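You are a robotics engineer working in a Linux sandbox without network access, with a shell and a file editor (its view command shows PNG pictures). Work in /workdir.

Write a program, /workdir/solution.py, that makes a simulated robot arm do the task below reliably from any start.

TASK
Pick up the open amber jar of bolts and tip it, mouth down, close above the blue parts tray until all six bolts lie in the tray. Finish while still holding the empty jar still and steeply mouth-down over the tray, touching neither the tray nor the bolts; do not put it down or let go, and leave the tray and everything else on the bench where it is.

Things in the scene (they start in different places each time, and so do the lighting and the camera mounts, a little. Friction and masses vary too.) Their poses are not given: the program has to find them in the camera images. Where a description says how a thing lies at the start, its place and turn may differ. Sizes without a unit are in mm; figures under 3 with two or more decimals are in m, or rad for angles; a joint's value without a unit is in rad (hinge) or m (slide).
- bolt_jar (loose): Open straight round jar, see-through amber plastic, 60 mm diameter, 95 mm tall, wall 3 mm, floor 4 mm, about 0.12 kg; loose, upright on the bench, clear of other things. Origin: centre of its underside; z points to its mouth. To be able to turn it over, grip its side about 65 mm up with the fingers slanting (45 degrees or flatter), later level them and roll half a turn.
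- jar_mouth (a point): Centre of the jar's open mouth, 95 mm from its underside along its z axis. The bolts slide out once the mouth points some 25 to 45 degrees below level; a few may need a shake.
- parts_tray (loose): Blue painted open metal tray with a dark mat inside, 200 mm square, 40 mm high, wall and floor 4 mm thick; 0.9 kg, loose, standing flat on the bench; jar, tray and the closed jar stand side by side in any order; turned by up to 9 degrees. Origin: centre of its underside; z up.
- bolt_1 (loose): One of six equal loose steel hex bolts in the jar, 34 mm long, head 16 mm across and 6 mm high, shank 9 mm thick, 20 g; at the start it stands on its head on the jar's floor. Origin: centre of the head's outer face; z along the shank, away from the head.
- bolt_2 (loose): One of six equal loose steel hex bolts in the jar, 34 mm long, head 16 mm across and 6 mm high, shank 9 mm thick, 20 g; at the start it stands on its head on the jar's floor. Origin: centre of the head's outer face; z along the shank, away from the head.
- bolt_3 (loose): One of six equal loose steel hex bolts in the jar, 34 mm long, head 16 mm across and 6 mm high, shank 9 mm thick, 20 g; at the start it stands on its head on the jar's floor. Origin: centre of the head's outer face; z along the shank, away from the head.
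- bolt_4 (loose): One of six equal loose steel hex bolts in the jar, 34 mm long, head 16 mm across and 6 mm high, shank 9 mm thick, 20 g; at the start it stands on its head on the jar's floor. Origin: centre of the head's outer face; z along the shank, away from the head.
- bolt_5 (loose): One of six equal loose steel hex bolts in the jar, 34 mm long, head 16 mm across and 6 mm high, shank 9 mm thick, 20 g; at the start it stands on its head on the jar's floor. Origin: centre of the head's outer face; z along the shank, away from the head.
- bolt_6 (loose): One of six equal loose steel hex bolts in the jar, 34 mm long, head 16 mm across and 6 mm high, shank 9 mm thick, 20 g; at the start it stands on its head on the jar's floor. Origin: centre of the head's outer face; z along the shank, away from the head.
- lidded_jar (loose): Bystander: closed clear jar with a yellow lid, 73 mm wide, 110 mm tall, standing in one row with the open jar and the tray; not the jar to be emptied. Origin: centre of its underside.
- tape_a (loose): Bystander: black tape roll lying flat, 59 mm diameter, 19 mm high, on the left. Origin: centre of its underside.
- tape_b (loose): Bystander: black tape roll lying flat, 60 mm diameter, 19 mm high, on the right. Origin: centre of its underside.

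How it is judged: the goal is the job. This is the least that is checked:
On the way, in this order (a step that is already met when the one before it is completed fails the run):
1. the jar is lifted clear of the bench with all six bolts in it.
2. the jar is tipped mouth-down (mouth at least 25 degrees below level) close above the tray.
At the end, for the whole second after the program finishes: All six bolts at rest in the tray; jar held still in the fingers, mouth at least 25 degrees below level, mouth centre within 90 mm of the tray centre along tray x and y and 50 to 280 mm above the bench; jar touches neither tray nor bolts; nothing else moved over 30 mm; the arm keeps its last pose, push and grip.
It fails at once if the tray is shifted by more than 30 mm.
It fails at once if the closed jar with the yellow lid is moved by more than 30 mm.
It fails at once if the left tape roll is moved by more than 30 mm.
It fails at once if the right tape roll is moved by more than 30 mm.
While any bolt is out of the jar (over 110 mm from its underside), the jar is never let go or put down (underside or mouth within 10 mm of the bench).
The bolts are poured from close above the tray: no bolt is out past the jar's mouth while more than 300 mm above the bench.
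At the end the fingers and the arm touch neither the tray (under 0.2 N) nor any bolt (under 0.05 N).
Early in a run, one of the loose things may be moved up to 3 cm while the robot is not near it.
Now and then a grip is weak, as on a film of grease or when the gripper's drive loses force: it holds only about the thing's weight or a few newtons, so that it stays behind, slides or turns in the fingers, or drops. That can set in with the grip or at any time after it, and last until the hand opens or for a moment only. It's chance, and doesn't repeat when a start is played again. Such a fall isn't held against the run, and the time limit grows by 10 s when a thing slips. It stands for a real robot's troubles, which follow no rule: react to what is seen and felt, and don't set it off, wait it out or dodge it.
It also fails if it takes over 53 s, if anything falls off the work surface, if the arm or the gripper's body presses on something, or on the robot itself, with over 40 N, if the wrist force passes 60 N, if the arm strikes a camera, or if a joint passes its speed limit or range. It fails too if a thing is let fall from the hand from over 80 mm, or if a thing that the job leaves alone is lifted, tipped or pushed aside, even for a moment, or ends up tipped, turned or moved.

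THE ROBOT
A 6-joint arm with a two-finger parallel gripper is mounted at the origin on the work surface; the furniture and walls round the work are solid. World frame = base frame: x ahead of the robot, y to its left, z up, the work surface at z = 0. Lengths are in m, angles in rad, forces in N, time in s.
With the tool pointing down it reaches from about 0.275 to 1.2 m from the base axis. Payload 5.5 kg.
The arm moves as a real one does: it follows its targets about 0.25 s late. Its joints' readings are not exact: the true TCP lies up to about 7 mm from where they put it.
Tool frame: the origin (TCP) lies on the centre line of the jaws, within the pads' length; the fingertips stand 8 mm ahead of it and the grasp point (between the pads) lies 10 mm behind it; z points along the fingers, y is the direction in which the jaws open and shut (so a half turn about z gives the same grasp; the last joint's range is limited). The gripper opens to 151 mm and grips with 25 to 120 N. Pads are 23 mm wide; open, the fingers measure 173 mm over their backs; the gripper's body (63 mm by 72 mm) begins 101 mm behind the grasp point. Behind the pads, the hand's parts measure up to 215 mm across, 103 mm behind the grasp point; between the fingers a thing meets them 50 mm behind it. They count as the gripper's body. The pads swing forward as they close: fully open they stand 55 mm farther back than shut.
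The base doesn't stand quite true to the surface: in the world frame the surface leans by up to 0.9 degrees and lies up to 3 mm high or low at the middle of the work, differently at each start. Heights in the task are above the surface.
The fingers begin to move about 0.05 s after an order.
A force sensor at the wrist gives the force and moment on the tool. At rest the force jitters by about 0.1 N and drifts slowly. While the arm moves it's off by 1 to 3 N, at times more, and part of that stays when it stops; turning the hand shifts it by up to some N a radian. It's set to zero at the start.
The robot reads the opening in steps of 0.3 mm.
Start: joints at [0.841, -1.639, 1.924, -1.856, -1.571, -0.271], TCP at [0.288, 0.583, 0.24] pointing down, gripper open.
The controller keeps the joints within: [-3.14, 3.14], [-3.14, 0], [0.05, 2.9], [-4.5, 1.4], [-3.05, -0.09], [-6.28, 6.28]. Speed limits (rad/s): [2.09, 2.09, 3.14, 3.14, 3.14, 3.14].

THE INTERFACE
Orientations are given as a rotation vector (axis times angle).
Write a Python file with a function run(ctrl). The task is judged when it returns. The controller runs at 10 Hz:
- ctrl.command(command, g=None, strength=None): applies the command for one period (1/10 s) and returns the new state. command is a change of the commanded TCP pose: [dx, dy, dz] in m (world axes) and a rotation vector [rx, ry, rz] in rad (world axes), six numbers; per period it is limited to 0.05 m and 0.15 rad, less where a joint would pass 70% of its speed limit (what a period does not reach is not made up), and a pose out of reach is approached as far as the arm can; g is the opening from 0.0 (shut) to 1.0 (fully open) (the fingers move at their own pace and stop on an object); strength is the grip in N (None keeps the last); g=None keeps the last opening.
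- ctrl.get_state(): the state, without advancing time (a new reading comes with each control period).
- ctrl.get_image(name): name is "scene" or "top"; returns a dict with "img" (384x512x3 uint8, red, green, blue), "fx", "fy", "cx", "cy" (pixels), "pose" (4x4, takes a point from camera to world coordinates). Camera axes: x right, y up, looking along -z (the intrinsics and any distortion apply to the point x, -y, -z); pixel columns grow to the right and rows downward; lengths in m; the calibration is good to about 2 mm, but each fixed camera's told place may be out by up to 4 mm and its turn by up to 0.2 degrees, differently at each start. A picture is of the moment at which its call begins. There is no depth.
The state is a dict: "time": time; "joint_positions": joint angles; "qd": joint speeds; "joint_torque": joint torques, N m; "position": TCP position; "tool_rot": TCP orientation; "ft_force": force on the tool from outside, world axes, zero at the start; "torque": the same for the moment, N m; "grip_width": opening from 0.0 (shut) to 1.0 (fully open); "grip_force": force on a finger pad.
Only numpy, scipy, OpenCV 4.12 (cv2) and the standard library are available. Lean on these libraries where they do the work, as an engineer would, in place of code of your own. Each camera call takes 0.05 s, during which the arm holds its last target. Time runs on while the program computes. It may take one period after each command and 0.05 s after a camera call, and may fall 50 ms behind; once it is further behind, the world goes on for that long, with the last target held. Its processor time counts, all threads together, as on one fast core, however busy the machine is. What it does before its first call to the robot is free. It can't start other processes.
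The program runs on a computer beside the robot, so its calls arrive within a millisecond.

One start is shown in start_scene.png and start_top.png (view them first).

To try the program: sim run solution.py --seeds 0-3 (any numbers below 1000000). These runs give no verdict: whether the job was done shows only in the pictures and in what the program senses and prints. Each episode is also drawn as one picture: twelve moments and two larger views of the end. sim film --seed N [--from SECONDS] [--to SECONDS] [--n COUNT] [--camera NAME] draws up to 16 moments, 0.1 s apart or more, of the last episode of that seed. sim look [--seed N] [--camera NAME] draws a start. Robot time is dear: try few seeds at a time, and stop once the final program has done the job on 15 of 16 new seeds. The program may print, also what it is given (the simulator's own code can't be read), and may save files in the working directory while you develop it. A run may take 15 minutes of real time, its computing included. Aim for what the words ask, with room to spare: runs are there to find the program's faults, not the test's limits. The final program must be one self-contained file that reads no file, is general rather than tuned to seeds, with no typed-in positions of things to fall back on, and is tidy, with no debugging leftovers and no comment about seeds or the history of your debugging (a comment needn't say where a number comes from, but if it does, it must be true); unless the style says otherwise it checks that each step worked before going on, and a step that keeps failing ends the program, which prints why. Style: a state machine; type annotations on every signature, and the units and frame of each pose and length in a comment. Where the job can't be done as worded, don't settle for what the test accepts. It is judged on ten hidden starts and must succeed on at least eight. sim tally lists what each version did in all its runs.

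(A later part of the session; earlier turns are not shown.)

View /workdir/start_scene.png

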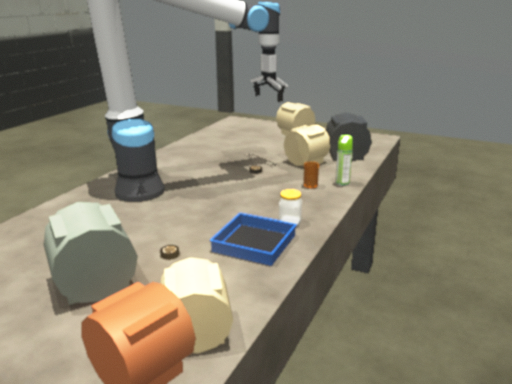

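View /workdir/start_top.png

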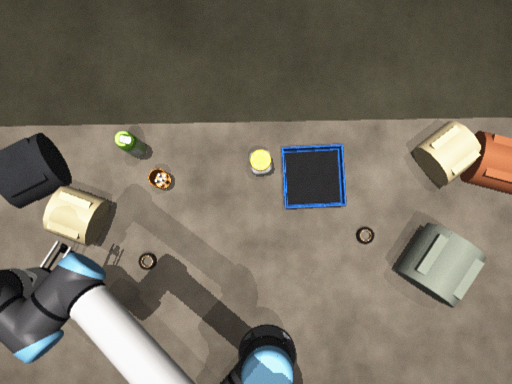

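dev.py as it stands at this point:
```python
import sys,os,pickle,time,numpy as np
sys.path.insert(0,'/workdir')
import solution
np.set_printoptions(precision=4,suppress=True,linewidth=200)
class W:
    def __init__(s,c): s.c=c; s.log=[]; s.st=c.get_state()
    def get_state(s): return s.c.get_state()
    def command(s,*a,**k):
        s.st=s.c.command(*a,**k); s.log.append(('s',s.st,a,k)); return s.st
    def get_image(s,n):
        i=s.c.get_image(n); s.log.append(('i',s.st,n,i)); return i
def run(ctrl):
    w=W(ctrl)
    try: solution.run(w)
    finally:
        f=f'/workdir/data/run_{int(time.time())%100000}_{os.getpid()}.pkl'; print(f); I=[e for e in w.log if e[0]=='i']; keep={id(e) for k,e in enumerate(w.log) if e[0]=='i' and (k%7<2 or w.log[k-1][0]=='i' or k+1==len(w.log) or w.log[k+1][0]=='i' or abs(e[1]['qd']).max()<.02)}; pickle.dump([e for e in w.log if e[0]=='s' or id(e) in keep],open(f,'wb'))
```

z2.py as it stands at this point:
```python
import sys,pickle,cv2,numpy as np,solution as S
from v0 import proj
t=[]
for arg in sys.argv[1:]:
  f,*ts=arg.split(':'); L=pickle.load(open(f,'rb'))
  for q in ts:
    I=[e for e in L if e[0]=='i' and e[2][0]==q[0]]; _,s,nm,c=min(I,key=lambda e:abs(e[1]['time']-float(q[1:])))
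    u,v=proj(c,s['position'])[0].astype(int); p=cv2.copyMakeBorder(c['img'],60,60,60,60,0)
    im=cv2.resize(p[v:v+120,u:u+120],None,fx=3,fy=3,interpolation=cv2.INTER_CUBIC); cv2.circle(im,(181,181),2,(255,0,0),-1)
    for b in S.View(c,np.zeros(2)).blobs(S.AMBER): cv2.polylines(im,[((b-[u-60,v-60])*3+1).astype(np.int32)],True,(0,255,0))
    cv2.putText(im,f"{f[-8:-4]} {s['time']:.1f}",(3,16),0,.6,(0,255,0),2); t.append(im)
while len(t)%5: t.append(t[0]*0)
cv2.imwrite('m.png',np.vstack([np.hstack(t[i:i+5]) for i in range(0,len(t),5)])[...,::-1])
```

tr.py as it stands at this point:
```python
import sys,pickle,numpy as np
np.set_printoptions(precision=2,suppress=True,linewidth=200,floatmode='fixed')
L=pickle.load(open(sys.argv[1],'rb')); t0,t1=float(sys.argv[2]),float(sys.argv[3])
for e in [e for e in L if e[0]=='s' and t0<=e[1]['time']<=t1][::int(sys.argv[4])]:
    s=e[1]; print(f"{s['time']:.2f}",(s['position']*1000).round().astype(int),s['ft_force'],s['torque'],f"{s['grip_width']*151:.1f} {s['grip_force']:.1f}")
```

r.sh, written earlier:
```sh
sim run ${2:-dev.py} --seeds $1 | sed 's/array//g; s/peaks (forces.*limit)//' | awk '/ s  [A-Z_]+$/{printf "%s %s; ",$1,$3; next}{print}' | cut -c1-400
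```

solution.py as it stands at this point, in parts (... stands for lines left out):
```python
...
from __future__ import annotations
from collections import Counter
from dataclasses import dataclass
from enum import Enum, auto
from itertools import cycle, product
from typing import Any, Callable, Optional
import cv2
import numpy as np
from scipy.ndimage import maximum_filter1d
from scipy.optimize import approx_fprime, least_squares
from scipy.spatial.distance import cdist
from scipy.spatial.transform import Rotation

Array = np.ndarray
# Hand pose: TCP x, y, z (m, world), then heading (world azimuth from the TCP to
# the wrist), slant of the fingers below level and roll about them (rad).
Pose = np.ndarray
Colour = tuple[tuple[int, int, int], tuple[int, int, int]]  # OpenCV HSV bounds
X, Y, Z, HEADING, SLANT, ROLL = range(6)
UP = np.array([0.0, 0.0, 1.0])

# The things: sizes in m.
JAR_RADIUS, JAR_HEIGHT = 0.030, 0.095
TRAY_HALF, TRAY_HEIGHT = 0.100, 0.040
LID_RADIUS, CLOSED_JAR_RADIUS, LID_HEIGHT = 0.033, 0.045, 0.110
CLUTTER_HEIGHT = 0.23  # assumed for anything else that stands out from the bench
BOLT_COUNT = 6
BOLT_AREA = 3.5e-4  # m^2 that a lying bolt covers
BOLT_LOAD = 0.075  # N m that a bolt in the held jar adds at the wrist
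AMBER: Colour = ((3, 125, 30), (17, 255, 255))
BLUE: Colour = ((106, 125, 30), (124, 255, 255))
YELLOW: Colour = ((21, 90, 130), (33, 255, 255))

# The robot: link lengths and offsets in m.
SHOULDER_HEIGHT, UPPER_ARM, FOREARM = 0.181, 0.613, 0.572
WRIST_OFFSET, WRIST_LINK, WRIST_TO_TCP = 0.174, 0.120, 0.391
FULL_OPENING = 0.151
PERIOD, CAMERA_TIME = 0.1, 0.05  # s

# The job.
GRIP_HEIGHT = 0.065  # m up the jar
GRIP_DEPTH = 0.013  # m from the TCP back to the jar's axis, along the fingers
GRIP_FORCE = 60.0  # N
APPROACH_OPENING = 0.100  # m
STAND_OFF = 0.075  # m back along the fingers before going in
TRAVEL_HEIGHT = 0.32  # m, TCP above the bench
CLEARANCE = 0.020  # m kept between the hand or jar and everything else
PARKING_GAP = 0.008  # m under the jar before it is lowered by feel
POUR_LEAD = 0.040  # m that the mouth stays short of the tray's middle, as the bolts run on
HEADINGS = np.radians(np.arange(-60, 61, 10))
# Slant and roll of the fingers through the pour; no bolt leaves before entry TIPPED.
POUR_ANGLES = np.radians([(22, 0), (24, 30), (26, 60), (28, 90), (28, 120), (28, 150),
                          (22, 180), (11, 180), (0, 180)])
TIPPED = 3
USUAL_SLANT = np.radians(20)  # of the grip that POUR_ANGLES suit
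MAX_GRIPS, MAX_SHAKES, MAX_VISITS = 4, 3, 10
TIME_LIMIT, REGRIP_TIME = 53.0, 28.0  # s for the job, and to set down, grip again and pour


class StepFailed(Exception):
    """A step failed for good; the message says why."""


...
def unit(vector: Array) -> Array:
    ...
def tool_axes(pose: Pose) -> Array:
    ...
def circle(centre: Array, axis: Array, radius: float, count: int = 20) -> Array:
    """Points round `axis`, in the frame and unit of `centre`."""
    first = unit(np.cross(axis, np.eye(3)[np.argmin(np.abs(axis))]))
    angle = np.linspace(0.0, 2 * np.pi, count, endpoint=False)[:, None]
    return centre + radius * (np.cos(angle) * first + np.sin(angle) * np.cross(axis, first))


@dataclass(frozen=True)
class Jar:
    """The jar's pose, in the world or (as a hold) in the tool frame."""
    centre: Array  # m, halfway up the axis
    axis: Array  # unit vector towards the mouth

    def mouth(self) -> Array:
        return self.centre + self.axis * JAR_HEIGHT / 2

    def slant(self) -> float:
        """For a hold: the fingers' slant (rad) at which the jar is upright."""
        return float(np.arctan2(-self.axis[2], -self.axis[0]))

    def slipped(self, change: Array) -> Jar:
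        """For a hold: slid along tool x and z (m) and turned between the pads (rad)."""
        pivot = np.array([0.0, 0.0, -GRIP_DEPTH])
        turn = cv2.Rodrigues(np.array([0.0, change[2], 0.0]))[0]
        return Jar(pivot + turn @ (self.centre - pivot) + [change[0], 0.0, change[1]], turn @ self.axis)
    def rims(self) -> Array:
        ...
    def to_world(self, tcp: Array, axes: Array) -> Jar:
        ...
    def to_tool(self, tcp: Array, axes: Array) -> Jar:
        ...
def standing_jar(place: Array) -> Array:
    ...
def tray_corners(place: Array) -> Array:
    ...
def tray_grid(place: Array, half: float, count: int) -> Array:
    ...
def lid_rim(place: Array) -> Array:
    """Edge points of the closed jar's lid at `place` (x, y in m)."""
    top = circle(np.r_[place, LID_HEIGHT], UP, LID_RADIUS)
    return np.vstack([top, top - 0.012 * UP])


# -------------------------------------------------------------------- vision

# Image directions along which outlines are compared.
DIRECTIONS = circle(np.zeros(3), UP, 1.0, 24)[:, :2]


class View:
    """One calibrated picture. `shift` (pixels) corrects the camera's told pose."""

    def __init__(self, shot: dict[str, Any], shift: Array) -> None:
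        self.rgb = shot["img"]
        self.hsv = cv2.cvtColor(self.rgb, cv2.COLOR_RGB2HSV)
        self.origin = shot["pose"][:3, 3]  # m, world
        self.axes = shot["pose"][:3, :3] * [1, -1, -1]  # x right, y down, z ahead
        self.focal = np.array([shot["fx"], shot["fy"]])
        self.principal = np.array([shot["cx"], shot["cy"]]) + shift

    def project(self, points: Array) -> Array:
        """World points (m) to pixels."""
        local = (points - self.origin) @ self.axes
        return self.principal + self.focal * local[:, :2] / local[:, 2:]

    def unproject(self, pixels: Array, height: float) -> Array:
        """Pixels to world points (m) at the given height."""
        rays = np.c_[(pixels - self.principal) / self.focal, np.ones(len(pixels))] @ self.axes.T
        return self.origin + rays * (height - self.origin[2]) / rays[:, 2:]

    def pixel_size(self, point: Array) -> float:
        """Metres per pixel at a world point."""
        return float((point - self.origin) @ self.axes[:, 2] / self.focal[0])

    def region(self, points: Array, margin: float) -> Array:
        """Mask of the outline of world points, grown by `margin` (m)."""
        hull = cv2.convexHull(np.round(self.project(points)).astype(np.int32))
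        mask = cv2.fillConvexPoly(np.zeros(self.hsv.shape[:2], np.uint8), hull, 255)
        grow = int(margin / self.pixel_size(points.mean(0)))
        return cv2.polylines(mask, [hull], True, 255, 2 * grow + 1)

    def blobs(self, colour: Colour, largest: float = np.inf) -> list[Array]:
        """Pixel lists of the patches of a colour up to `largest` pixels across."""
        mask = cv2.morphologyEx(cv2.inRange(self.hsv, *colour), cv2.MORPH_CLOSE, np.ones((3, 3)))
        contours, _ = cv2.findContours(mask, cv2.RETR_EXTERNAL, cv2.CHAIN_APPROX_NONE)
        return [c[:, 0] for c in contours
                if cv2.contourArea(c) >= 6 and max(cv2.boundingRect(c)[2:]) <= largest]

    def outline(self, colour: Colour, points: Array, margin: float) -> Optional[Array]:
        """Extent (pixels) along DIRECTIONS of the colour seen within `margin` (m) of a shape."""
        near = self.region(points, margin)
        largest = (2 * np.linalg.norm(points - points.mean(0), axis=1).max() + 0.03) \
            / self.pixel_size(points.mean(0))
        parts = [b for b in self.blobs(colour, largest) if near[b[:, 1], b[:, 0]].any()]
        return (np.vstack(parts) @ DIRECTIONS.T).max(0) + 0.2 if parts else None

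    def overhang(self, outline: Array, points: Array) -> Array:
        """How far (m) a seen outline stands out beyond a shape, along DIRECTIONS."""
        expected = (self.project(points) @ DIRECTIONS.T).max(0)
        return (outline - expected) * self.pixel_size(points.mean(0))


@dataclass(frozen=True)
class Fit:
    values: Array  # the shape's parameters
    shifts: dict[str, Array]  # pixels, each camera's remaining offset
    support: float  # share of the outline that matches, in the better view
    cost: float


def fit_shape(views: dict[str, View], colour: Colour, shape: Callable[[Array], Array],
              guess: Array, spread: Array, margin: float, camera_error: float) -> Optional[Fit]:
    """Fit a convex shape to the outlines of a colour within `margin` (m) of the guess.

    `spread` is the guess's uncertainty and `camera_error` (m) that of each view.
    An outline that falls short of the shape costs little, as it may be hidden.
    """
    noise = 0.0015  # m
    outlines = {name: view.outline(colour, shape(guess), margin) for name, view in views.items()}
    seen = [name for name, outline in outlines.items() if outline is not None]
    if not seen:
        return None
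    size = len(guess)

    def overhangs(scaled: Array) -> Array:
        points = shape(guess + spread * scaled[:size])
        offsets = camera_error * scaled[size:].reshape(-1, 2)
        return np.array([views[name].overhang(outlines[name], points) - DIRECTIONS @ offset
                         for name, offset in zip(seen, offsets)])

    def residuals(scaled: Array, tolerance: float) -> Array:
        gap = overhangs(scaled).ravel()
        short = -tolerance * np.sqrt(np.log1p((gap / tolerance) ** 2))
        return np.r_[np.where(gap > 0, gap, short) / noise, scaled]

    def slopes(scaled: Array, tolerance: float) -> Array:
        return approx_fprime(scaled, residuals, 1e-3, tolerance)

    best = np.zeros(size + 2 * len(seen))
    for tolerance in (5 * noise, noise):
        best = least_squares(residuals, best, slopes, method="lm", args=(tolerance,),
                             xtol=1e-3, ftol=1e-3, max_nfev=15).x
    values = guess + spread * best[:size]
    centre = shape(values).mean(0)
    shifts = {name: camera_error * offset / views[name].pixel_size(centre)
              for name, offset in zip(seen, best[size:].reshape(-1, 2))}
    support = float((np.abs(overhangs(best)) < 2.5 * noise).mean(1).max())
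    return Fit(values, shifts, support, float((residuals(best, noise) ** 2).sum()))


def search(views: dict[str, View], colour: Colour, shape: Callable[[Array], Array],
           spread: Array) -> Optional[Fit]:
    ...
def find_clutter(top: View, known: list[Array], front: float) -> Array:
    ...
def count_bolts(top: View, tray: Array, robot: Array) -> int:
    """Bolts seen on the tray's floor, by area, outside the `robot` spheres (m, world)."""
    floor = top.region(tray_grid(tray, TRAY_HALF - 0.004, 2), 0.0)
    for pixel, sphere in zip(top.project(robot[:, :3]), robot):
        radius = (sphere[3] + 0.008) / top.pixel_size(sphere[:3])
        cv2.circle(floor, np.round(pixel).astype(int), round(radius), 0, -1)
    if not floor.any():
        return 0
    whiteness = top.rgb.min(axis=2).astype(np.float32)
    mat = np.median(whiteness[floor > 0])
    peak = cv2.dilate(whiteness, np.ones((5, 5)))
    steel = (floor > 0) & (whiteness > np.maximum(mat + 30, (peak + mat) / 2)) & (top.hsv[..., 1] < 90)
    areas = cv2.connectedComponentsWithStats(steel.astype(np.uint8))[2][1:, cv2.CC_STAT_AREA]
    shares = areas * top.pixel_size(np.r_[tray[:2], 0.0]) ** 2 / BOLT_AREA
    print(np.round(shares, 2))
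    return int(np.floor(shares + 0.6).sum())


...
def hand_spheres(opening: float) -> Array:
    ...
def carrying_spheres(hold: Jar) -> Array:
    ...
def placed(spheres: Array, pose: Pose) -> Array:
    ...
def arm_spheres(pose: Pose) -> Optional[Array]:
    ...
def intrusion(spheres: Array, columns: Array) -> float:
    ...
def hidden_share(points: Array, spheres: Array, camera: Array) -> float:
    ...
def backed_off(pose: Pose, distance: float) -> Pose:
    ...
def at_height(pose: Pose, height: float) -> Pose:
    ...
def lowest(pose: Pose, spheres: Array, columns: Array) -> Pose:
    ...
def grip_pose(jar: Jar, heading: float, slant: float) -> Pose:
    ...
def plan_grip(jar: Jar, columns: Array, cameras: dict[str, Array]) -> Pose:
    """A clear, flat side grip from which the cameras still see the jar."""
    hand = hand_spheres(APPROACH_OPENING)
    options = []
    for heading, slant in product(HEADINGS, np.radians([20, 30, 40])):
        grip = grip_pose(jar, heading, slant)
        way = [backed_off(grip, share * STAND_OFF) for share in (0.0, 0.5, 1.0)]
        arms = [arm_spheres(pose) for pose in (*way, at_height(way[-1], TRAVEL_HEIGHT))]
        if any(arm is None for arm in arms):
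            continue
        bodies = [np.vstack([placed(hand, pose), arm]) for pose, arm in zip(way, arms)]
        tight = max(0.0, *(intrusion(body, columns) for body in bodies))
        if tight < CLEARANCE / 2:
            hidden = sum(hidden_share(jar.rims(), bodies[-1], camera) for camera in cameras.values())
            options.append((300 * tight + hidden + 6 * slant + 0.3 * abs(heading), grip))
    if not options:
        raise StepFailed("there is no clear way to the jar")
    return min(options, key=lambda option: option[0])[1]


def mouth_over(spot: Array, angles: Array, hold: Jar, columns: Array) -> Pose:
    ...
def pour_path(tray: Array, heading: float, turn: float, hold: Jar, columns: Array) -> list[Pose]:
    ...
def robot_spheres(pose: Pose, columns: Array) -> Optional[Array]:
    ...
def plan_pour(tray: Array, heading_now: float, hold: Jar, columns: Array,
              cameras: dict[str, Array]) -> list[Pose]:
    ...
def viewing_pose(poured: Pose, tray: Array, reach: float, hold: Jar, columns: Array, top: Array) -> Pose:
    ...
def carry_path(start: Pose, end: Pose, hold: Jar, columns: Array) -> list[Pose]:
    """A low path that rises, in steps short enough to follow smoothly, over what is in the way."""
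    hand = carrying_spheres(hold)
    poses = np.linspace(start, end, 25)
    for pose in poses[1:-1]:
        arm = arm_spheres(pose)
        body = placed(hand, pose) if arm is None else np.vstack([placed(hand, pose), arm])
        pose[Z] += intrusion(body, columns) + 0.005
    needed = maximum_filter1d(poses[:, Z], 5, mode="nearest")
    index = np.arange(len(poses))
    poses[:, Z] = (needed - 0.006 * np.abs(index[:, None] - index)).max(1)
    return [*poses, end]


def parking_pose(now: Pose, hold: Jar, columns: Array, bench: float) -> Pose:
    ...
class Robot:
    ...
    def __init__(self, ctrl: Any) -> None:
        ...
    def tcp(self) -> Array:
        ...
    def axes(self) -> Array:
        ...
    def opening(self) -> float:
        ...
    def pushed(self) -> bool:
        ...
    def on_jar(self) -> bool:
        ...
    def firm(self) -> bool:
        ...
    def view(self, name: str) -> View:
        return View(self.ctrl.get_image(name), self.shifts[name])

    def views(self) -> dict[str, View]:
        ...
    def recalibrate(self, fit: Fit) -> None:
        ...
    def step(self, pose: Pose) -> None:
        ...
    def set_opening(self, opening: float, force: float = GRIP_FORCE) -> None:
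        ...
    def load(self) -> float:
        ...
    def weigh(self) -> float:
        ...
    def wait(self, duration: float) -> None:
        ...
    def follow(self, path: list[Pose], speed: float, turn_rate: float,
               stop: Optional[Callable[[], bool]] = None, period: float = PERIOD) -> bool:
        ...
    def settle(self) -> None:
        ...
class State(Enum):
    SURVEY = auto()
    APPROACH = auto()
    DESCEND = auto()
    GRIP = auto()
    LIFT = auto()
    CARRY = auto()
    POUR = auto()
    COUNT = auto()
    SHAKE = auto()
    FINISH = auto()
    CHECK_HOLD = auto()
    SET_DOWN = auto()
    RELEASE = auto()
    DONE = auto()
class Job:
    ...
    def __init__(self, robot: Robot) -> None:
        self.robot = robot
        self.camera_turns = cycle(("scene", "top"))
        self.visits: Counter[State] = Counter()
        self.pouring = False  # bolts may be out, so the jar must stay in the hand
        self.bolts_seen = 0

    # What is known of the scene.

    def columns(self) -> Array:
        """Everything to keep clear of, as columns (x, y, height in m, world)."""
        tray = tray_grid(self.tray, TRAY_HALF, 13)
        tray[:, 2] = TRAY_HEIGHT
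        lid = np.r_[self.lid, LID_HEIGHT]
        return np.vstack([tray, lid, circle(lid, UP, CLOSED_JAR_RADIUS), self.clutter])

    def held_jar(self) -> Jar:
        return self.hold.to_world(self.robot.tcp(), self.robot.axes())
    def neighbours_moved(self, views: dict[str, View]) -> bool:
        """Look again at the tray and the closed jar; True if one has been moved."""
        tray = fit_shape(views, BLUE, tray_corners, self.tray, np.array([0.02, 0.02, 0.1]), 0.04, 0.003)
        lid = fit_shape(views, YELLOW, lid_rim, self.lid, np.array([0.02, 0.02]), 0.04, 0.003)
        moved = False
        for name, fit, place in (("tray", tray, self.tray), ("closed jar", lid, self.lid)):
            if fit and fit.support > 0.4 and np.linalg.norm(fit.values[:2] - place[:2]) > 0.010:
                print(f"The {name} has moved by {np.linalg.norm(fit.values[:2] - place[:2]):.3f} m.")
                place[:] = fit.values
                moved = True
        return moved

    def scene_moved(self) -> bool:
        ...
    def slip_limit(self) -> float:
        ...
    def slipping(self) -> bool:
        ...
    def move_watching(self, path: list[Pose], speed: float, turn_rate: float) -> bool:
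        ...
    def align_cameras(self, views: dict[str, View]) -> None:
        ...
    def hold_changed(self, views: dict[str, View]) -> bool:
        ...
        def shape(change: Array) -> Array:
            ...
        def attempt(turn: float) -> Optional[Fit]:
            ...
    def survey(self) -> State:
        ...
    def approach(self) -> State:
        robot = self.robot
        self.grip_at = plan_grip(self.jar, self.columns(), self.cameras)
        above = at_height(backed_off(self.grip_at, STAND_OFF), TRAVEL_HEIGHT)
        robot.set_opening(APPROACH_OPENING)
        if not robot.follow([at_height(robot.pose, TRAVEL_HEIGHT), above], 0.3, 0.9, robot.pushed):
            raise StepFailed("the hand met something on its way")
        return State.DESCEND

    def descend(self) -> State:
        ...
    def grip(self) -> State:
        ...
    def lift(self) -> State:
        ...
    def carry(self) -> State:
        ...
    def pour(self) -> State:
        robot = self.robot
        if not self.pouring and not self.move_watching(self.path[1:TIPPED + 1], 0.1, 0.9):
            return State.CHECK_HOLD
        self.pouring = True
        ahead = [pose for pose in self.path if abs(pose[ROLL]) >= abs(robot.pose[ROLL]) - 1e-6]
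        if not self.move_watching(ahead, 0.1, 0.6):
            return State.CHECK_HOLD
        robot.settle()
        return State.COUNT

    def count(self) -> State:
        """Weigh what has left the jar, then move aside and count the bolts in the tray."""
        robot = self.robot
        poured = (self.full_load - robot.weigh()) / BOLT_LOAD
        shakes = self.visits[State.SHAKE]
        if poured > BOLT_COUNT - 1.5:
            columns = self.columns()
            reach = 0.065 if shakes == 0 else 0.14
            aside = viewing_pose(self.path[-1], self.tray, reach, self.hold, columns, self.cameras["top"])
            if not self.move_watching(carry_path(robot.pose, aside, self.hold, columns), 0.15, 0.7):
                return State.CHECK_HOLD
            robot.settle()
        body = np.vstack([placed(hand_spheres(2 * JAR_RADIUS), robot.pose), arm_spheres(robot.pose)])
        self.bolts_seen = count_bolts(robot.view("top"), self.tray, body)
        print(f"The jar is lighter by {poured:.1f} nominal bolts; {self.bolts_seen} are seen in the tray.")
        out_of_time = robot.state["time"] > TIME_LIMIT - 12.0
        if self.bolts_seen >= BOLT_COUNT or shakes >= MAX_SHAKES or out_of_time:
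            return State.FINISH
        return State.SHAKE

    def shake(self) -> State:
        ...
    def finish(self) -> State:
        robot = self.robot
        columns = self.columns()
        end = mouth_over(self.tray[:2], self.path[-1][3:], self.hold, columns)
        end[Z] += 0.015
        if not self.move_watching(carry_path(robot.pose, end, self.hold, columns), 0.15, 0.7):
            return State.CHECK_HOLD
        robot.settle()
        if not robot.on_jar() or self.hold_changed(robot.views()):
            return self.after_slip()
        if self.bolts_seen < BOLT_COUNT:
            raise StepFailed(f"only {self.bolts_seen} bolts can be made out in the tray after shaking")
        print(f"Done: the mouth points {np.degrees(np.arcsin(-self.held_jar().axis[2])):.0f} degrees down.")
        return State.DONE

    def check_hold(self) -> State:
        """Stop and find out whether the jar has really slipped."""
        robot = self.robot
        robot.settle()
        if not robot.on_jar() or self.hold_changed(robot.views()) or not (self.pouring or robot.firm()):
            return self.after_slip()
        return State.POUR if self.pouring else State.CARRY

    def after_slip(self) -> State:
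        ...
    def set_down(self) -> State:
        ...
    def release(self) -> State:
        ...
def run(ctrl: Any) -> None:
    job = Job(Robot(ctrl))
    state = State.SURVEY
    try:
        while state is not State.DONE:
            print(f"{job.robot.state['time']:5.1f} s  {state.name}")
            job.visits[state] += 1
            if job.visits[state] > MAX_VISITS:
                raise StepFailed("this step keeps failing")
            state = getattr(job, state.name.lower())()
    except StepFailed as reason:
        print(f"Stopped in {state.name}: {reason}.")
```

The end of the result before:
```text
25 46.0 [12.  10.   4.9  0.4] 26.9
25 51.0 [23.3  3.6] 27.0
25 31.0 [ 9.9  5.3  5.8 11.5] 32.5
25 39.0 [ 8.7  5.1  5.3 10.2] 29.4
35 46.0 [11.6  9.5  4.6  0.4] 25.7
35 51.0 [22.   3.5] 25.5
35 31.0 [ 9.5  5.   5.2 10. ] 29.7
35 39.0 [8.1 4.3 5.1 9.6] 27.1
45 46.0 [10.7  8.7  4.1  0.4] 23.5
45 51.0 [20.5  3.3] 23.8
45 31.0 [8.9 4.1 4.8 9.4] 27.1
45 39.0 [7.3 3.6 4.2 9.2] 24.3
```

```bash
cd /workdir; python3 - <<'E'
s=open('solution.py').read()
def rep(a,b,n=1):
    global s
    assert a in s,a
    s=s.replace(a,b) if n==0 else s.replace(a,b,n)
rep("BOLT_AREA = 3.5e-4  # m^2 that a lying bolt covers","BOLT_AREA = 4.5e-4  # m^2 that a lying bolt covers in the top picture, blur included")
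a=s.index("    whiteness = top.rgb"); b=s.index("    areas = cv2")
s=s[:a]+'''    red = top.rgb[..., 0]
    steel = (floor > 0) & (red > np.median(red[floor > 0]) + 35) & (top.hsv[..., 1] < 80)
'''+s[b:]
rep("TRAY_HALF - 0.004, 2","TRAY_HALF - 0.006, 2")
rep("np.floor(shares + 0.6)","np.floor(shares + 0.55)")
rep('''Colour = tuple[tuple[int, int, int], tuple[int, int, int]]  # OpenCV HSV bounds
''','')
a=s.index("AMBER: Colour"); b=s.index("\n# The robot: link")
s=s[:a]+s[b:]
rep('''# Image directions''','''@dataclass(frozen=True)
class Colour:
    """Bounds on OpenCV's hue, saturation and value scales."""
    hue: tuple[int, int]
    least_saturation: dict[str, int]  # by camera: glare pales what the top camera sees
    least_value: int


AMBER = Colour((3, 17), {"top": 125, "scene": 135}, 30)
BLUE = Colour((106, 124), {"top": 125, "scene": 125}, 30)
YELLOW = Colour((20, 33), {"top": 90, "scene": 140}, 110)
# Image directions''')
rep("def __init__(self, shot: dict[str, Any], shift: Array) -> None:\n","def __init__(self, name: str, shot: dict[str, Any], shift: Array) -> None:\n        self.name = name\n")
rep("View(self.ctrl","View(name, self.ctrl")
rep("mask = cv2.morphologyEx(cv2.inRange(self.hsv, *colour), cv2.MORPH_CLOSE, np.ones((3, 3)))","""mask = cv2.inRange(self.hsv, (colour.hue[0], colour.least_saturation[self.name], colour.least_value),
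                           (colour.hue[1], 255, 255))
        mask = cv2.morphologyEx(mask, cv2.MORPH_CLOSE, np.ones((3, 3)))""")
rep("    cost: float\n","    stray: float  # m by which the colour still stands out beyond the shape\n    cost: float\n")
rep('''    support = float((np.abs(overhangs(best)) < 2.5 * noise).mean(1).max())
    return Fit(values, shifts, support, float((residuals(best, noise) ** 2).sum()))''','''    left = overhangs(best)
    support = float((np.abs(left) < 2.5 * noise).mean(1).max())
    return Fit(values, shifts, support, float(left.max()), float((residuals(best, noise) ** 2).sum()))''')
rep("if fit and fit.support > 0.4 and np.linalg.norm(fit.values[:2] - place[:2]) > 0.010:","if (fit and fit.support > 0.4 and fit.stray < 0.007\n                    and np.linalg.norm(fit.values[:2] - place[:2]) > 0.010):")
rep("intrusion(body, columns) + 0.005","intrusion(body, columns)")
rep("TIME_LIMIT, REGRIP_TIME = 53.0, 28.0  # s for the job, and to set down, grip again and pour","TIME_LIMIT = 53.0  # s")
rep("MAX_GRIPS, MAX_SHAKES, MAX_VISITS = 4, 3, 10","MAX_GRIPS, MAX_SHAKES, MAX_VISITS = 4, 2, 10")
rep("PARKING_GAP = 0.008","PARKING_GAP = 0.010")
rep('''    def columns(self) -> Array:
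        """Everything to keep clear of, as columns (x, y, height in m, world)."""
        tray = tray_grid(self.tray, TRAY_HALF, 13)
''','''    def columns(self, hollow_tray: bool = False) -> Array:
        """Everything to keep clear of, as columns (x, y, height in m, world)."""
        tray = tray_grid(self.tray, TRAY_HALF, 13)
        if hollow_tray:
            inside = np.pad(np.ones((11, 11), bool), 1).ravel()
            tray = tray[~inside]
''')
rep('''            columns = self.columns()
            park =''','''            columns = self.columns(hollow_tray=True)
            park =''')
rep('''        above = at_height(backed_off(self.grip_at, STAND_OFF), TRAVEL_HEIGHT)
        robot.set_opening(APPROACH_OPENING)
''','''        before = backed_off(self.grip_at, STAND_OFF)
        if np.linalg.norm(before[:3] - robot.pose[:3]) < 0.04 and np.allclose(before[3:], robot.pose[3:]):
            return State.DESCEND
        above = at_height(before, TRAVEL_HEIGHT)
        robot.set_opening(APPROACH_OPENING)
''')
rep('''        return State.POUR if self.pouring else State.CARRY
''','''        return self.previous if self.pouring else State.CARRY
''')
rep("        self.bolts_seen = 0\n","        self.bolts_seen = 0\n        self.previous = State.SURVEY\n")
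rep("            state = getattr(job, state.name.lower())()","            state, job.previous = getattr(job, state.name.lower())(), state")
rep("if not self.move_watching(ahead, 0.1, 0.6):","if not self.move_watching(carry_path(robot.pose, ahead[0], self.hold, self.columns()) + ahead[1:], 0.1, 0.6):")
rep("if self.bolts_seen >= BOLT_COUNT or shakes >= MAX_SHAKES or out_of_time:","if self.bolts_seen >= BOLT_COUNT or (light and shakes >= MAX_SHAKES) or out_of_time:")
rep("        if poured > BOLT_COUNT - 1.5:\n","        light = poured > BOLT_COUNT - 1.5  # bolts differ in weight, so this is only a rough sign\n        if light:\n")
open('solution.py','w').write(s)
E
sed -i "s/S.View(c,np/S.View(nm,c,np/" z2.py
mkdir -p looks; for i in $(seq 100 129); do for c in top scene; do f=$(sim look --seed $i --camera $c | awk '{print $2}'); mv $f looks/${c}_$i.png; done; done
cat > fp.py <<'E'
import cv2,numpy as np,solution as S,glob
for i in range(100,130):
    o=[]
    for c in ('top','scene'):
        v=S.View(c,dict(img=cv2.imread(f'looks/{c}_{i}.png')[...,::-1].copy(),pose=np.eye(4),fx=1,fy=1,cx=0,cy=0),np.zeros(2))
        for n,col in (('A',S.AMBER),('Y',S.YELLOW),('B',S.BLUE)):
            B=sorted([cv2.boundingRect(b) for b in v.blobs(col,110 if n=='B' else 60)],key=lambda r:-r[2]*r[3])
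            if n=='B': B=[b for b in B if (b[1]<260 if c=='top' else b[0]>180 and b[1]>150)]
            o.append(f'{c[0]}{n}'+(f'{B[0][2]}x{B[0][3]}' if len(B)==1 else str(B)))
    print(i,*o)
E
python3 fp.py
```

```text
100 tA19x22 tY22x22 tB68x67 sA18x31 sY18x8 sB78x51
101 tA20x21 tY21x21 tB67x65 sA18x31 sY23x12 sB62x32
102 tA23x20 tY22x21 tB65x65 sA15x27 sY23x13 sB73x40
103 tA19x20 tY22x22 tB66x64 sA17x33 sY18x9 sB[]
104 tA24x22 tY22x22 tB64x63 sA22x38 sY18x9 sB76x43
105 tA20x20 tY22x22 tB66x64 sA15x15 sY20x12 sB17x14
106 tA20x23 tY22x22 tB68x68 sA17x30 sY19x8 sB91x56
107 tA19x22 tY21x21 tB71x71 sA21x34 sY23x12 sB67x35
108 tA20x21 tY22x22 tB67x68 sA19x32 sY24x14 sB64x36
109 tA20x23 tY21x22 tB64x64 sA19x33 sY19x8 sB[]
110 tA20x20 tY22x22 tB66x63 sA17x31 sY19x8 sB72x58
111 tA19x23 tY22x22 tB72x72 sA19x32 sY19x9 sB77x55
112 tA22x22 tY21x21 tB65x65 sA21x37 sY19x9 sB76x43
113 tA22x20 tY22x22 tB68x68 sA15x28 sY24x14 sB78x42
114 tA22x21 tY22x22 tB63x62 sA16x29 sY21x11 sB90x56
115 tA21x22 tY22x22 tB64x64 sA17x29 sY25x15 sB82x40
116 tA19x23 tY22x22 tB65x63 sA19x32 sY22x12 sB62x32
117 tA22x22 tY22x21 tB65x64 sA20x37 sY20x11 sB67x36
118 tA21x21 tY21x21 tB67x67 sA19x35 sY19x10 sB61x34
119 tA23x22 tY22x22 tB68x68 sA16x29 sY20x9 sB94x59
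120 tA23x20 tY22x22 tB65x64 sA21x37 sY21x11 sB66x33
121 tA20x21 tY22x22 tB63x63 sA19x35 sY20x10 sB61x38
122 tA19x21 tY22x21 tB68x68 sA17x31 sY19x9 sB79x62
123 tA24x22 tY21x21 tB68x66 sA22x40 sY21x10 sB67x33
124 tA23x21 tY21x21 tB66x64 sA16x27 sY21x10 sB88x53
125 tA22x20 tY21x21 tB68x67 sA15x27 sY21x11 sB[(222, 226, 78, 56), (230, 236, 12, 14)]
126 tA24x20 tY21x22 tB71x70 sA22x39 sY18x8 sB79x45
127 tA20x20 tY22x22 tB69x67 sA16x30 sY18x8 sB[]
128 tA20x23 tY21x22 tB71x69 sA19x34 sY19x8 sB76x59
129 tA25x21 tY22x21 tB66x66 sA16x27 sY21x10 sB90x55
```

```bash
cd /workdir; python3 - <<'E'
import cv2,numpy as np
for i in (103,105,109,127,125,100):
  for c in('scene','top'):
    h=cv2.cvtColor(cv2.imread(f'looks/{c}_{i}.png'),cv2.COLOR_BGR2HSV); r=h[160:300,200:400] if c=='scene' else h[100:260,120:400]
    m=(r[...,0]>95)&(r[...,0]<125)&(r[...,1]>80); print(i,c,m.sum(),np.percentile(r[m],[10,50,90],axis=0).tolist())
    r=h[105:150,110:180] if c=='scene' else h[340:,230:310]
    m=(r[...,0]>95)&(r[...,0]<125)&(r[...,1]>80); print('    cap',np.percentile(r[m],[10,50,90,99],axis=0).tolist())
E
cat > inj.py <<'E'
import sys,numpy as np
sys.path.insert(0,'/workdir')
import dev,solution as S
from scipy.spatial.transform import Rotation as R
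class F:
    """mode: 'loose' first grip holds nothing; else opens briefly when cond(state) first holds"""
    def __init__(s,c,cond,n,gap): s.c=c;s.cond=cond;s.n=n;s.gap=gap;s.st=c.get_state();s.done=False;s.left=0;s.g=1;s.loose=False
    def get_state(s): return s.c.get_state()
    def get_image(s,n): return s.c.get_image(n)
    def command(s,cmd,g=None,strength=None):
        if g is not None: s.g=g
        if s.cond is None:
            if g==0 and not s.done: g=.0615/.151; s.loose=True; s.done=True
            elif g==0 and s.loose: g=None
            elif g: s.loose=False
        elif not s.done and s.st['grip_force']>40 and s.cond(s.st):
            s.done=True; s.left=s.n; g=s.st['grip_width']+s.gap/.151; print('INJECT',s.st['time'])
        elif s.left:
            s.left-=1
            if s.left==0: g=s.g
        s.st=dict(s.c.command(cmd,g=g,strength=strength))
        if s.loose or s.left: s.st['grip_force']=60.
        return s.st
def jaw(st): return abs(R.from_rotvec(st['tool_rot']).as_matrix()[2,1])
def xz(st): return R.from_rotvec(st['tool_rot']).as_matrix()[2,0]
E
mk(){ printf "import sys\nsys.path.insert(0,'/workdir')\nfrom inj import *\ndef run(ctrl): dev.run(F(ctrl,$2))\n" > $1; }
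mk i_loose.py "None,0,0"; mk i_roll.py "lambda s:jaw(s)>.75,2,.004"; mk i_drop.py "lambda s:s['position'][2]>.115,3,.006"
(sh r.sh 8 i_loose.py > o1 &  sh r.sh 12 i_roll.py > o2 & sh r.sh 13 i_drop.py > o3; wait); cat o1 o2 o3
```

```text
103 scene 905 [[108.0, 127.0, 93.0], [109.0, 197.0, 116.0], [110.0, 204.60000000000002, 210.0]]
    cap [[100.0, 108.0, 119.0], [101.0, 120.0, 158.0], [102.0, 124.0, 208.0], [103.0, 129.0, 250.0]]
103 top 1289 [[106.0, 123.0, 97.0], [109.0, 184.0, 213.0], [111.0, 197.0, 251.0]]
    cap [[101.0, 99.0, 88.0], [102.0, 104.0, 204.0], [103.0, 118.0, 211.0], [105.0, 125.0, 244.0]]
105 scene 1250 [[109.0, 96.0, 100.0], [111.0, 125.0, 115.0], [112.0, 153.0, 200.0]]
    cap [[100.0, 96.10000000000001, 144.0], [101.0, 111.0, 178.0], [102.0, 114.0, 228.0], [103.0, 116.0, 250.0]]
105 top 1260 [[108.0, 129.0, 82.0], [109.0, 187.0, 184.0], [111.0, 197.0, 239.0]]
    cap [[101.0, 99.0, 107.0], [102.0, 109.0, 143.0], [103.0, 116.0, 222.0], [105.0, 124.0, 248.0]]
109 scene 819 [[108.0, 131.8, 89.0], [109.0, 181.0, 112.0], [110.0, 195.0, 177.0]]
    cap [[100.0, 107.0, 132.60000000000002], [101.0, 116.0, 172.0], [101.0, 118.0, 191.0], [102.0, 121.0, 249.0]]
109 top 1306 [[108.0, 131.5, 74.0], [109.0, 190.0, 174.0], [111.0, 198.0, 222.0]]
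    cap [[102.0, 100.0, 96.80000000000001], [103.0, 106.0, 176.0], [104.0, 118.0, 182.0], [105.0, 125.0, 238.22000000000003]]
127 scene 1058 [[109.0, 118.0, 135.0], [109.0, 148.0, 153.0], [110.0, 162.0, 192.30000000000007]]
    cap [[98.0, 94.0, 165.4], [101.0, 111.0, 211.0], [102.0, 113.0, 240.0], [103.0, 115.0, 251.0]]
127 top 1305 [[108.0, 123.0, 81.0], [109.0, 180.0, 153.0], [111.0, 192.0, 198.0]]
    cap [[98.0, 86.0, 123.0], [102.0, 111.0, 177.0], [103.0, 117.0, 245.0], [104.0, 122.0, 247.0]]
125 scene 1553 [[109.0, 98.0, 93.0], [110.0, 128.0, 102.0], [112.0, 158.0, 187.0]]
    cap [[99.0, 92.0, 122.0], [100.0, 103.0, 150.0], [100.0, 106.0, 216.0], [101.0, 108.0, 243.0]]
125 top 1218 [[108.0, 114.7, 77.0], [109.0, 167.0, 164.0], [111.0, 181.0, 217.0]]
    cap [[100.0, 92.0, 84.0], [101.0, 99.0, 147.0], [102.0, 104.0, 194.5], [104.0, 110.0, 240.0]]
100 scene 1686 [[108.0, 125.0, 82.0], [108.0, 191.0, 96.0], [110.0, 202.0, 170.0]]
    cap [[96.0, 84.0, 114.0], [100.0, 110.0, 166.0], [101.0, 115.0, 248.0], [102.0, 118.0, 249.0]]
100 top 1134 [[108.0, 116.0, 87.0], [110.0, 158.0, 158.0], [112.0, 176.0, 224.0]]
    cap [[98.0, 81.0, 124.0], [100.0, 90.0, 234.0], [103.0, 105.0, 242.0], [105.0, 110.0, 244.0]]
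seed 8: ran (46.11 s, 0.06 s of it while the program computed)
  : {'wrist_N': 5.8, 'joint_speed': 0.3}
  printed:
0.0 SURVEY; 0.0 APPROACH; 3.2 DESCEND; 5.0 GRIP; 7.5 LIFT;     hold 8.75 Fit(values=([ 0.0154,  0.006 , -0.0037]), shifts={'top': ([-0.1359,  0.0721]), 'scene': ([0.034 , 1.0324])}, support=1.0, stray=0.00247979342043165, cost=32.037793193453574) 0.008000137696193592
    The jar has slid 0.017 m and turned -0.00 rad.
    The jar did not come up firmly with the hand.
8.8 SET_DOWN;     hold 9.35 Fit(values=([0.0057, 0.0025, 0.0019]), shifts={'top': ([-0.1008,  0.0322]), 'scene': ([0.0664, 0.6149])}, support=1.0, stray=0.002259508304684076, cost=24.362981408747128) 0.00801155239595254
9.8 RELEASE;     Fit(values=([ 0.5367, -0.1246,  0.0022]), shifts={'top': ([ 0.2901, -0.132 ]), 'scene': ([-0.1052, -0.9618])}, support=1.0, stray=0.001463534433101872, cost=14.627754132642194)
11.7 APPROACH; 12.8 DESCEND; 14.7 GRIP; 17.1 LIFT;     hold 18.45 Fit(values=([-0.0019,  0.0038,  0.0404]), shifts={'top': ([0.0853, 0.005 ]), 'scene': ([0.2065, 0.6747])}, support=1.0, stray=0.003065427245969939, cost=38.69459746256011) 0.008001457234679883
18.4 CARRY;     hold 20.6083 Fit(values=([-0.0025,  0.0002, -0.0107]), shifts={'top': ([-0.0321, -0.3061]), 'scene': ([-0.0276,  0.8125])}, support=0.9583333333333334, stray=0.004359519199717992, cost=65.85840395909426) 0.008709572904442162
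20.6 POUR; 26.7 COUNT;     [0.72 1.29 1.01 2.27 0.15]
    The jar is lighter by 5.3 nominal bolts; 5 are seen in the tray.
29.6 SHAKE; 33.4 COUNT;     [3.28 1.29 1.01 0.13]
    The jar is lighter by 5.3 nominal bolts; 5 are seen in the tray.
36.1 SHAKE; 39.7 COUNT;     [3.23 1.32 1.01 0.13]
    The jar is lighter by 5.3 nominal bolts; 5 are seen in the tray.
42.5 FINISH;     hold 44.7083 Fit(values=([ 0.0045, -0.0002,  0.0013]), shifts={'top': ([-0.0096,  0.433 ]), 'scene': ([0.2209, 0.1187])}, support=1.0, stray=0.002180195923574825, cost=30.331786872185997) 0.020565703797581797
    Stopped in FINISH: only 5 bolts can be made out in the tray after shaking.
    /workdir/data/run_19261_2787.pkl
seed 8 drawn, picture: /workdir/pics/film_29_8.png
1 run
seed 12: ran (21.1 s, 0.1 s of it while the program computed)
  : {'wrist_N': 13.89, 'joint_speed': 0.3}
  printed:
0.0 SURVEY; 0.0 APPROACH; 3.1 DESCEND; 4.9 GRIP; 7.4 LIFT;     hold 8.7 Fit(values=([-0.0002, -0.0011, -0.0018]), shifts={'top': ([0.011 , 0.3369]), 'scene': ([0.7675, 0.3562])}, support=1.0, stray=0.002572293315629645, cost=72.49190730923233) 0.008001246764381189
8.7 CARRY;     hold 10.9 Fit(values=([-0.0023,  0.0012,  0.0313]), shifts={'top': ([ 0.0478, -0.2061]), 'scene': ([-0.1527,  0.1715])}, support=0.9583333333333334, stray=0.0035564297403569414, cost=68.9881174087413) 0.008138373391245622
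10.9 POUR;     INJECT 12.45
13.1 CHECK_HOLD;     hold 13.7 Fit(values=([ 0.0053, -0.0027, -0.9448]), shifts={'top': ([ 0.1332, -0.4925]), 'scene': ([-0.0354,  1.5571])}, support=0.8333333333333334, stray=0.0051159403384658225, cost=96.85732348028336) 0.014467402871271486
    The jar has slid 0.006 m and turned -0.94 rad.
14.1 SET_DOWN;     hold 17.0 Fit(values=([-0.0024, -0.0005, -0.1384]), shifts={'scene': ([ 0.2983, -0.0911])}, support=0.5, stray=0.0006471023572875928, cost=45.33265307036695) 0.01504099277507915
17.9 RELEASE;     Fit(values=([ 0.4405,  0.2972, -0.0031]), shifts={'scene': ([-0.031 ,  0.3036])}, support=0.5833333333333334, stray=0.0007755510706879023, cost=43.17447222490376)
    Stopped in RELEASE: the jar no longer stands upright.
    /workdir/data/run_18780_2782.pkl
seed 12 drawn, picture: /workdir/pics/film_27_12.png
1 run
seed 13: ran (14.22 s, 0.17 s of it while the program computed)
  : {'wrist_N': 5.03, 'joint_speed': 0.2}
  printed:
0.0 SURVEY; 0.0 APPROACH; 3.0 DESCEND; 4.8 GRIP; 7.3 LIFT;     hold 8.5833 Fit(values=([-0.0016, -0.0002, -0.0019]), shifts={'top': ([ 0.0342, -0.123 ]), 'scene': ([-0.0879, -0.0099])}, support=1.0, stray=0.0015501175287711418, cost=23.716182488809455) 0.008001157335980827
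8.6 CARRY;     INJECT 10.075
10.4 CHECK_HOLD;     The jar has dropped out of the hand.
11.0 RELEASE;     Fit(values=([0.5545, 0.2742, 0.0189]), shifts={'top': ([3.0562, 1.5173]), 'scene': ([-1.3771,  6.3   ])}, support=0.16666666666666666, stray=0.01761441111162311, cost=2245.0506306421776)
    Stopped in RELEASE: the jar no longer stands upright.
    /workdir/data/run_18722_2786.pkl
seed 13 drawn, picture: /workdir/pics/film_28_13.png
1 run
```

View /workdir/pics/film_27_12.png

```bash
cd /workdir; python3 z2.py data/run_19261_2787.pkl:s8.7:s9.3:t29.5:t36 data/run_18780_2782.pkl:s13.7:t13.7:s17:t17:s30:t30 data/run_18722_2786.pkl:s10:s10.4:s30:t30; python3 tr.py data/run_18780_2782.pkl 16.5 19 1
```

View /workdir/m.png

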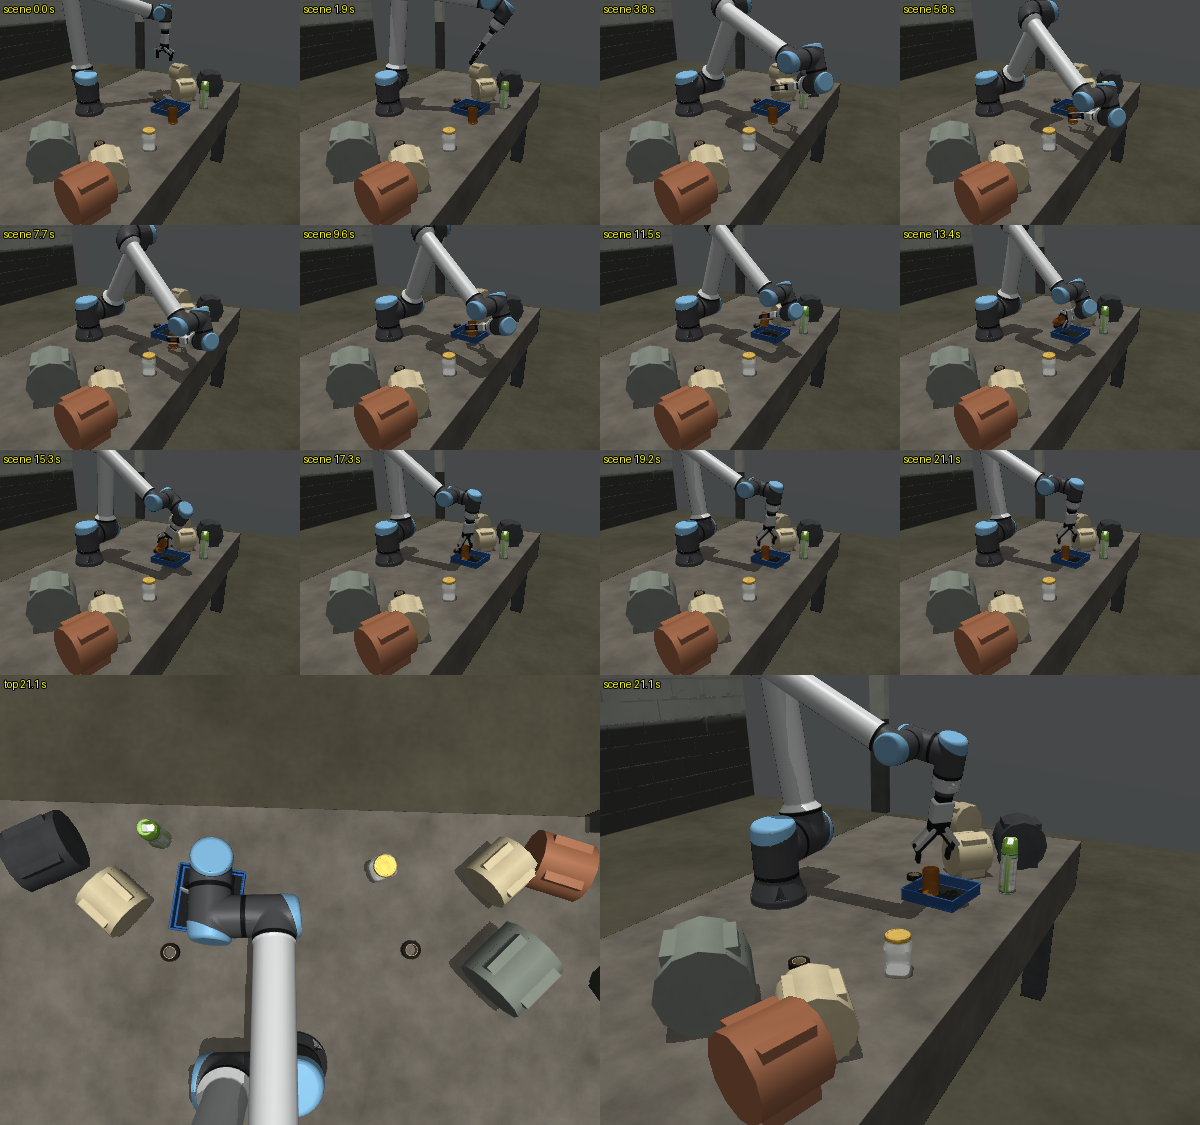

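```text
16.50 [439 281  75] [-0.31  1.09 -2.33] [-0.78 -0.95  0.01] 59.5 63.5
16.60 [440 281  69] [-0.56  1.08 -2.65] [-0.77 -0.93  0.01] 59.5 63.5
16.70 [440 281  64] [-0.12 -0.29 -1.98] [-0.76 -0.92  0.00] 59.5 63.5
16.80 [440 281  62] [-0.35  0.34 -2.14] [-0.76 -0.91  0.01] 59.5 63.5
16.90 [440 281  61] [-0.41  0.30 -1.84] [-0.75 -0.88  0.02] 59.5 63.5
17.00 [440 281  60] [-0.43  0.18 -2.39] [-0.76 -0.89  0.01] 59.5 63.5
17.20 [440 281  60] [-0.52  0.17 -2.37] [-0.75 -0.87  0.00] 59.5 63.5
17.30 [440 281  60] [-0.46  0.19 -2.37] [-0.76 -0.87  0.01] 59.5 63.5
17.40 [440 281  60] [-0.73  0.20 -2.33] [-0.76 -0.89  0.01] 59.5 63.5
17.50 [440 281  59] [-0.68  0.04 -2.41] [-0.75 -0.87  0.00] 59.5 63.5
17.60 [440 281  59] [-0.35 -0.03 -2.28] [-0.73 -0.88  0.01] 59.5 63.5
17.70 [440 281  58] [-0.43 -0.33 -1.91] [-0.73 -0.88  0.01] 59.5 63.5
17.80 [440 281  57] [-0.70 -0.74  3.12] [-0.78 -0.40  0.09] 59.5 63.4
17.90 [441 281  56] [-1.61 -2.48 15.03] [-0.85  1.26  0.32] 59.5 62.2
18.00 [441 281  56] [-0.66 -0.09  0.56] [-0.57 -0.67  0.02] 65.7 0.0
18.10 [441 281  56] [-0.70  0.08  0.34] [-0.58 -0.70  0.02] 81.9 0.0
18.20 [441 281  56] [-0.67  0.14  0.47] [-0.58 -0.69  0.02] 97.8 0.0
18.30 [441 281  57] [-0.53  0.34  0.13] [-0.58 -0.70  0.01] 100.0 0.0
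18.40 [441 281  57] [-0.63  0.30  0.15] [-0.57 -0.70  0.02] 100.0 0.0
18.50 [441 281  57] [-0.75  0.51 -0.34] [-0.58 -0.70  0.01] 100.0 0.0
18.60 [441 281  58] [-0.98 -0.12 -0.18] [-0.57 -0.69  0.01] 100.0 0.0
18.70 [442 280  62] [ 0.21 -0.15  0.31] [-0.57 -0.70  0.00] 100.0 0.0
18.80 [443 279  69] [-0.02  1.13 -0.18] [-0.59 -0.69  0.03] 100.0 0.0
18.90 [445 277  78] [-1.08  0.13 -0.09] [-0.57 -0.71  0.01] 100.0 0.0
19.00 [448 275  89] [-0.58  0.42  0.27] [-0.58 -0.67  0.02] 100.0 0.0
```

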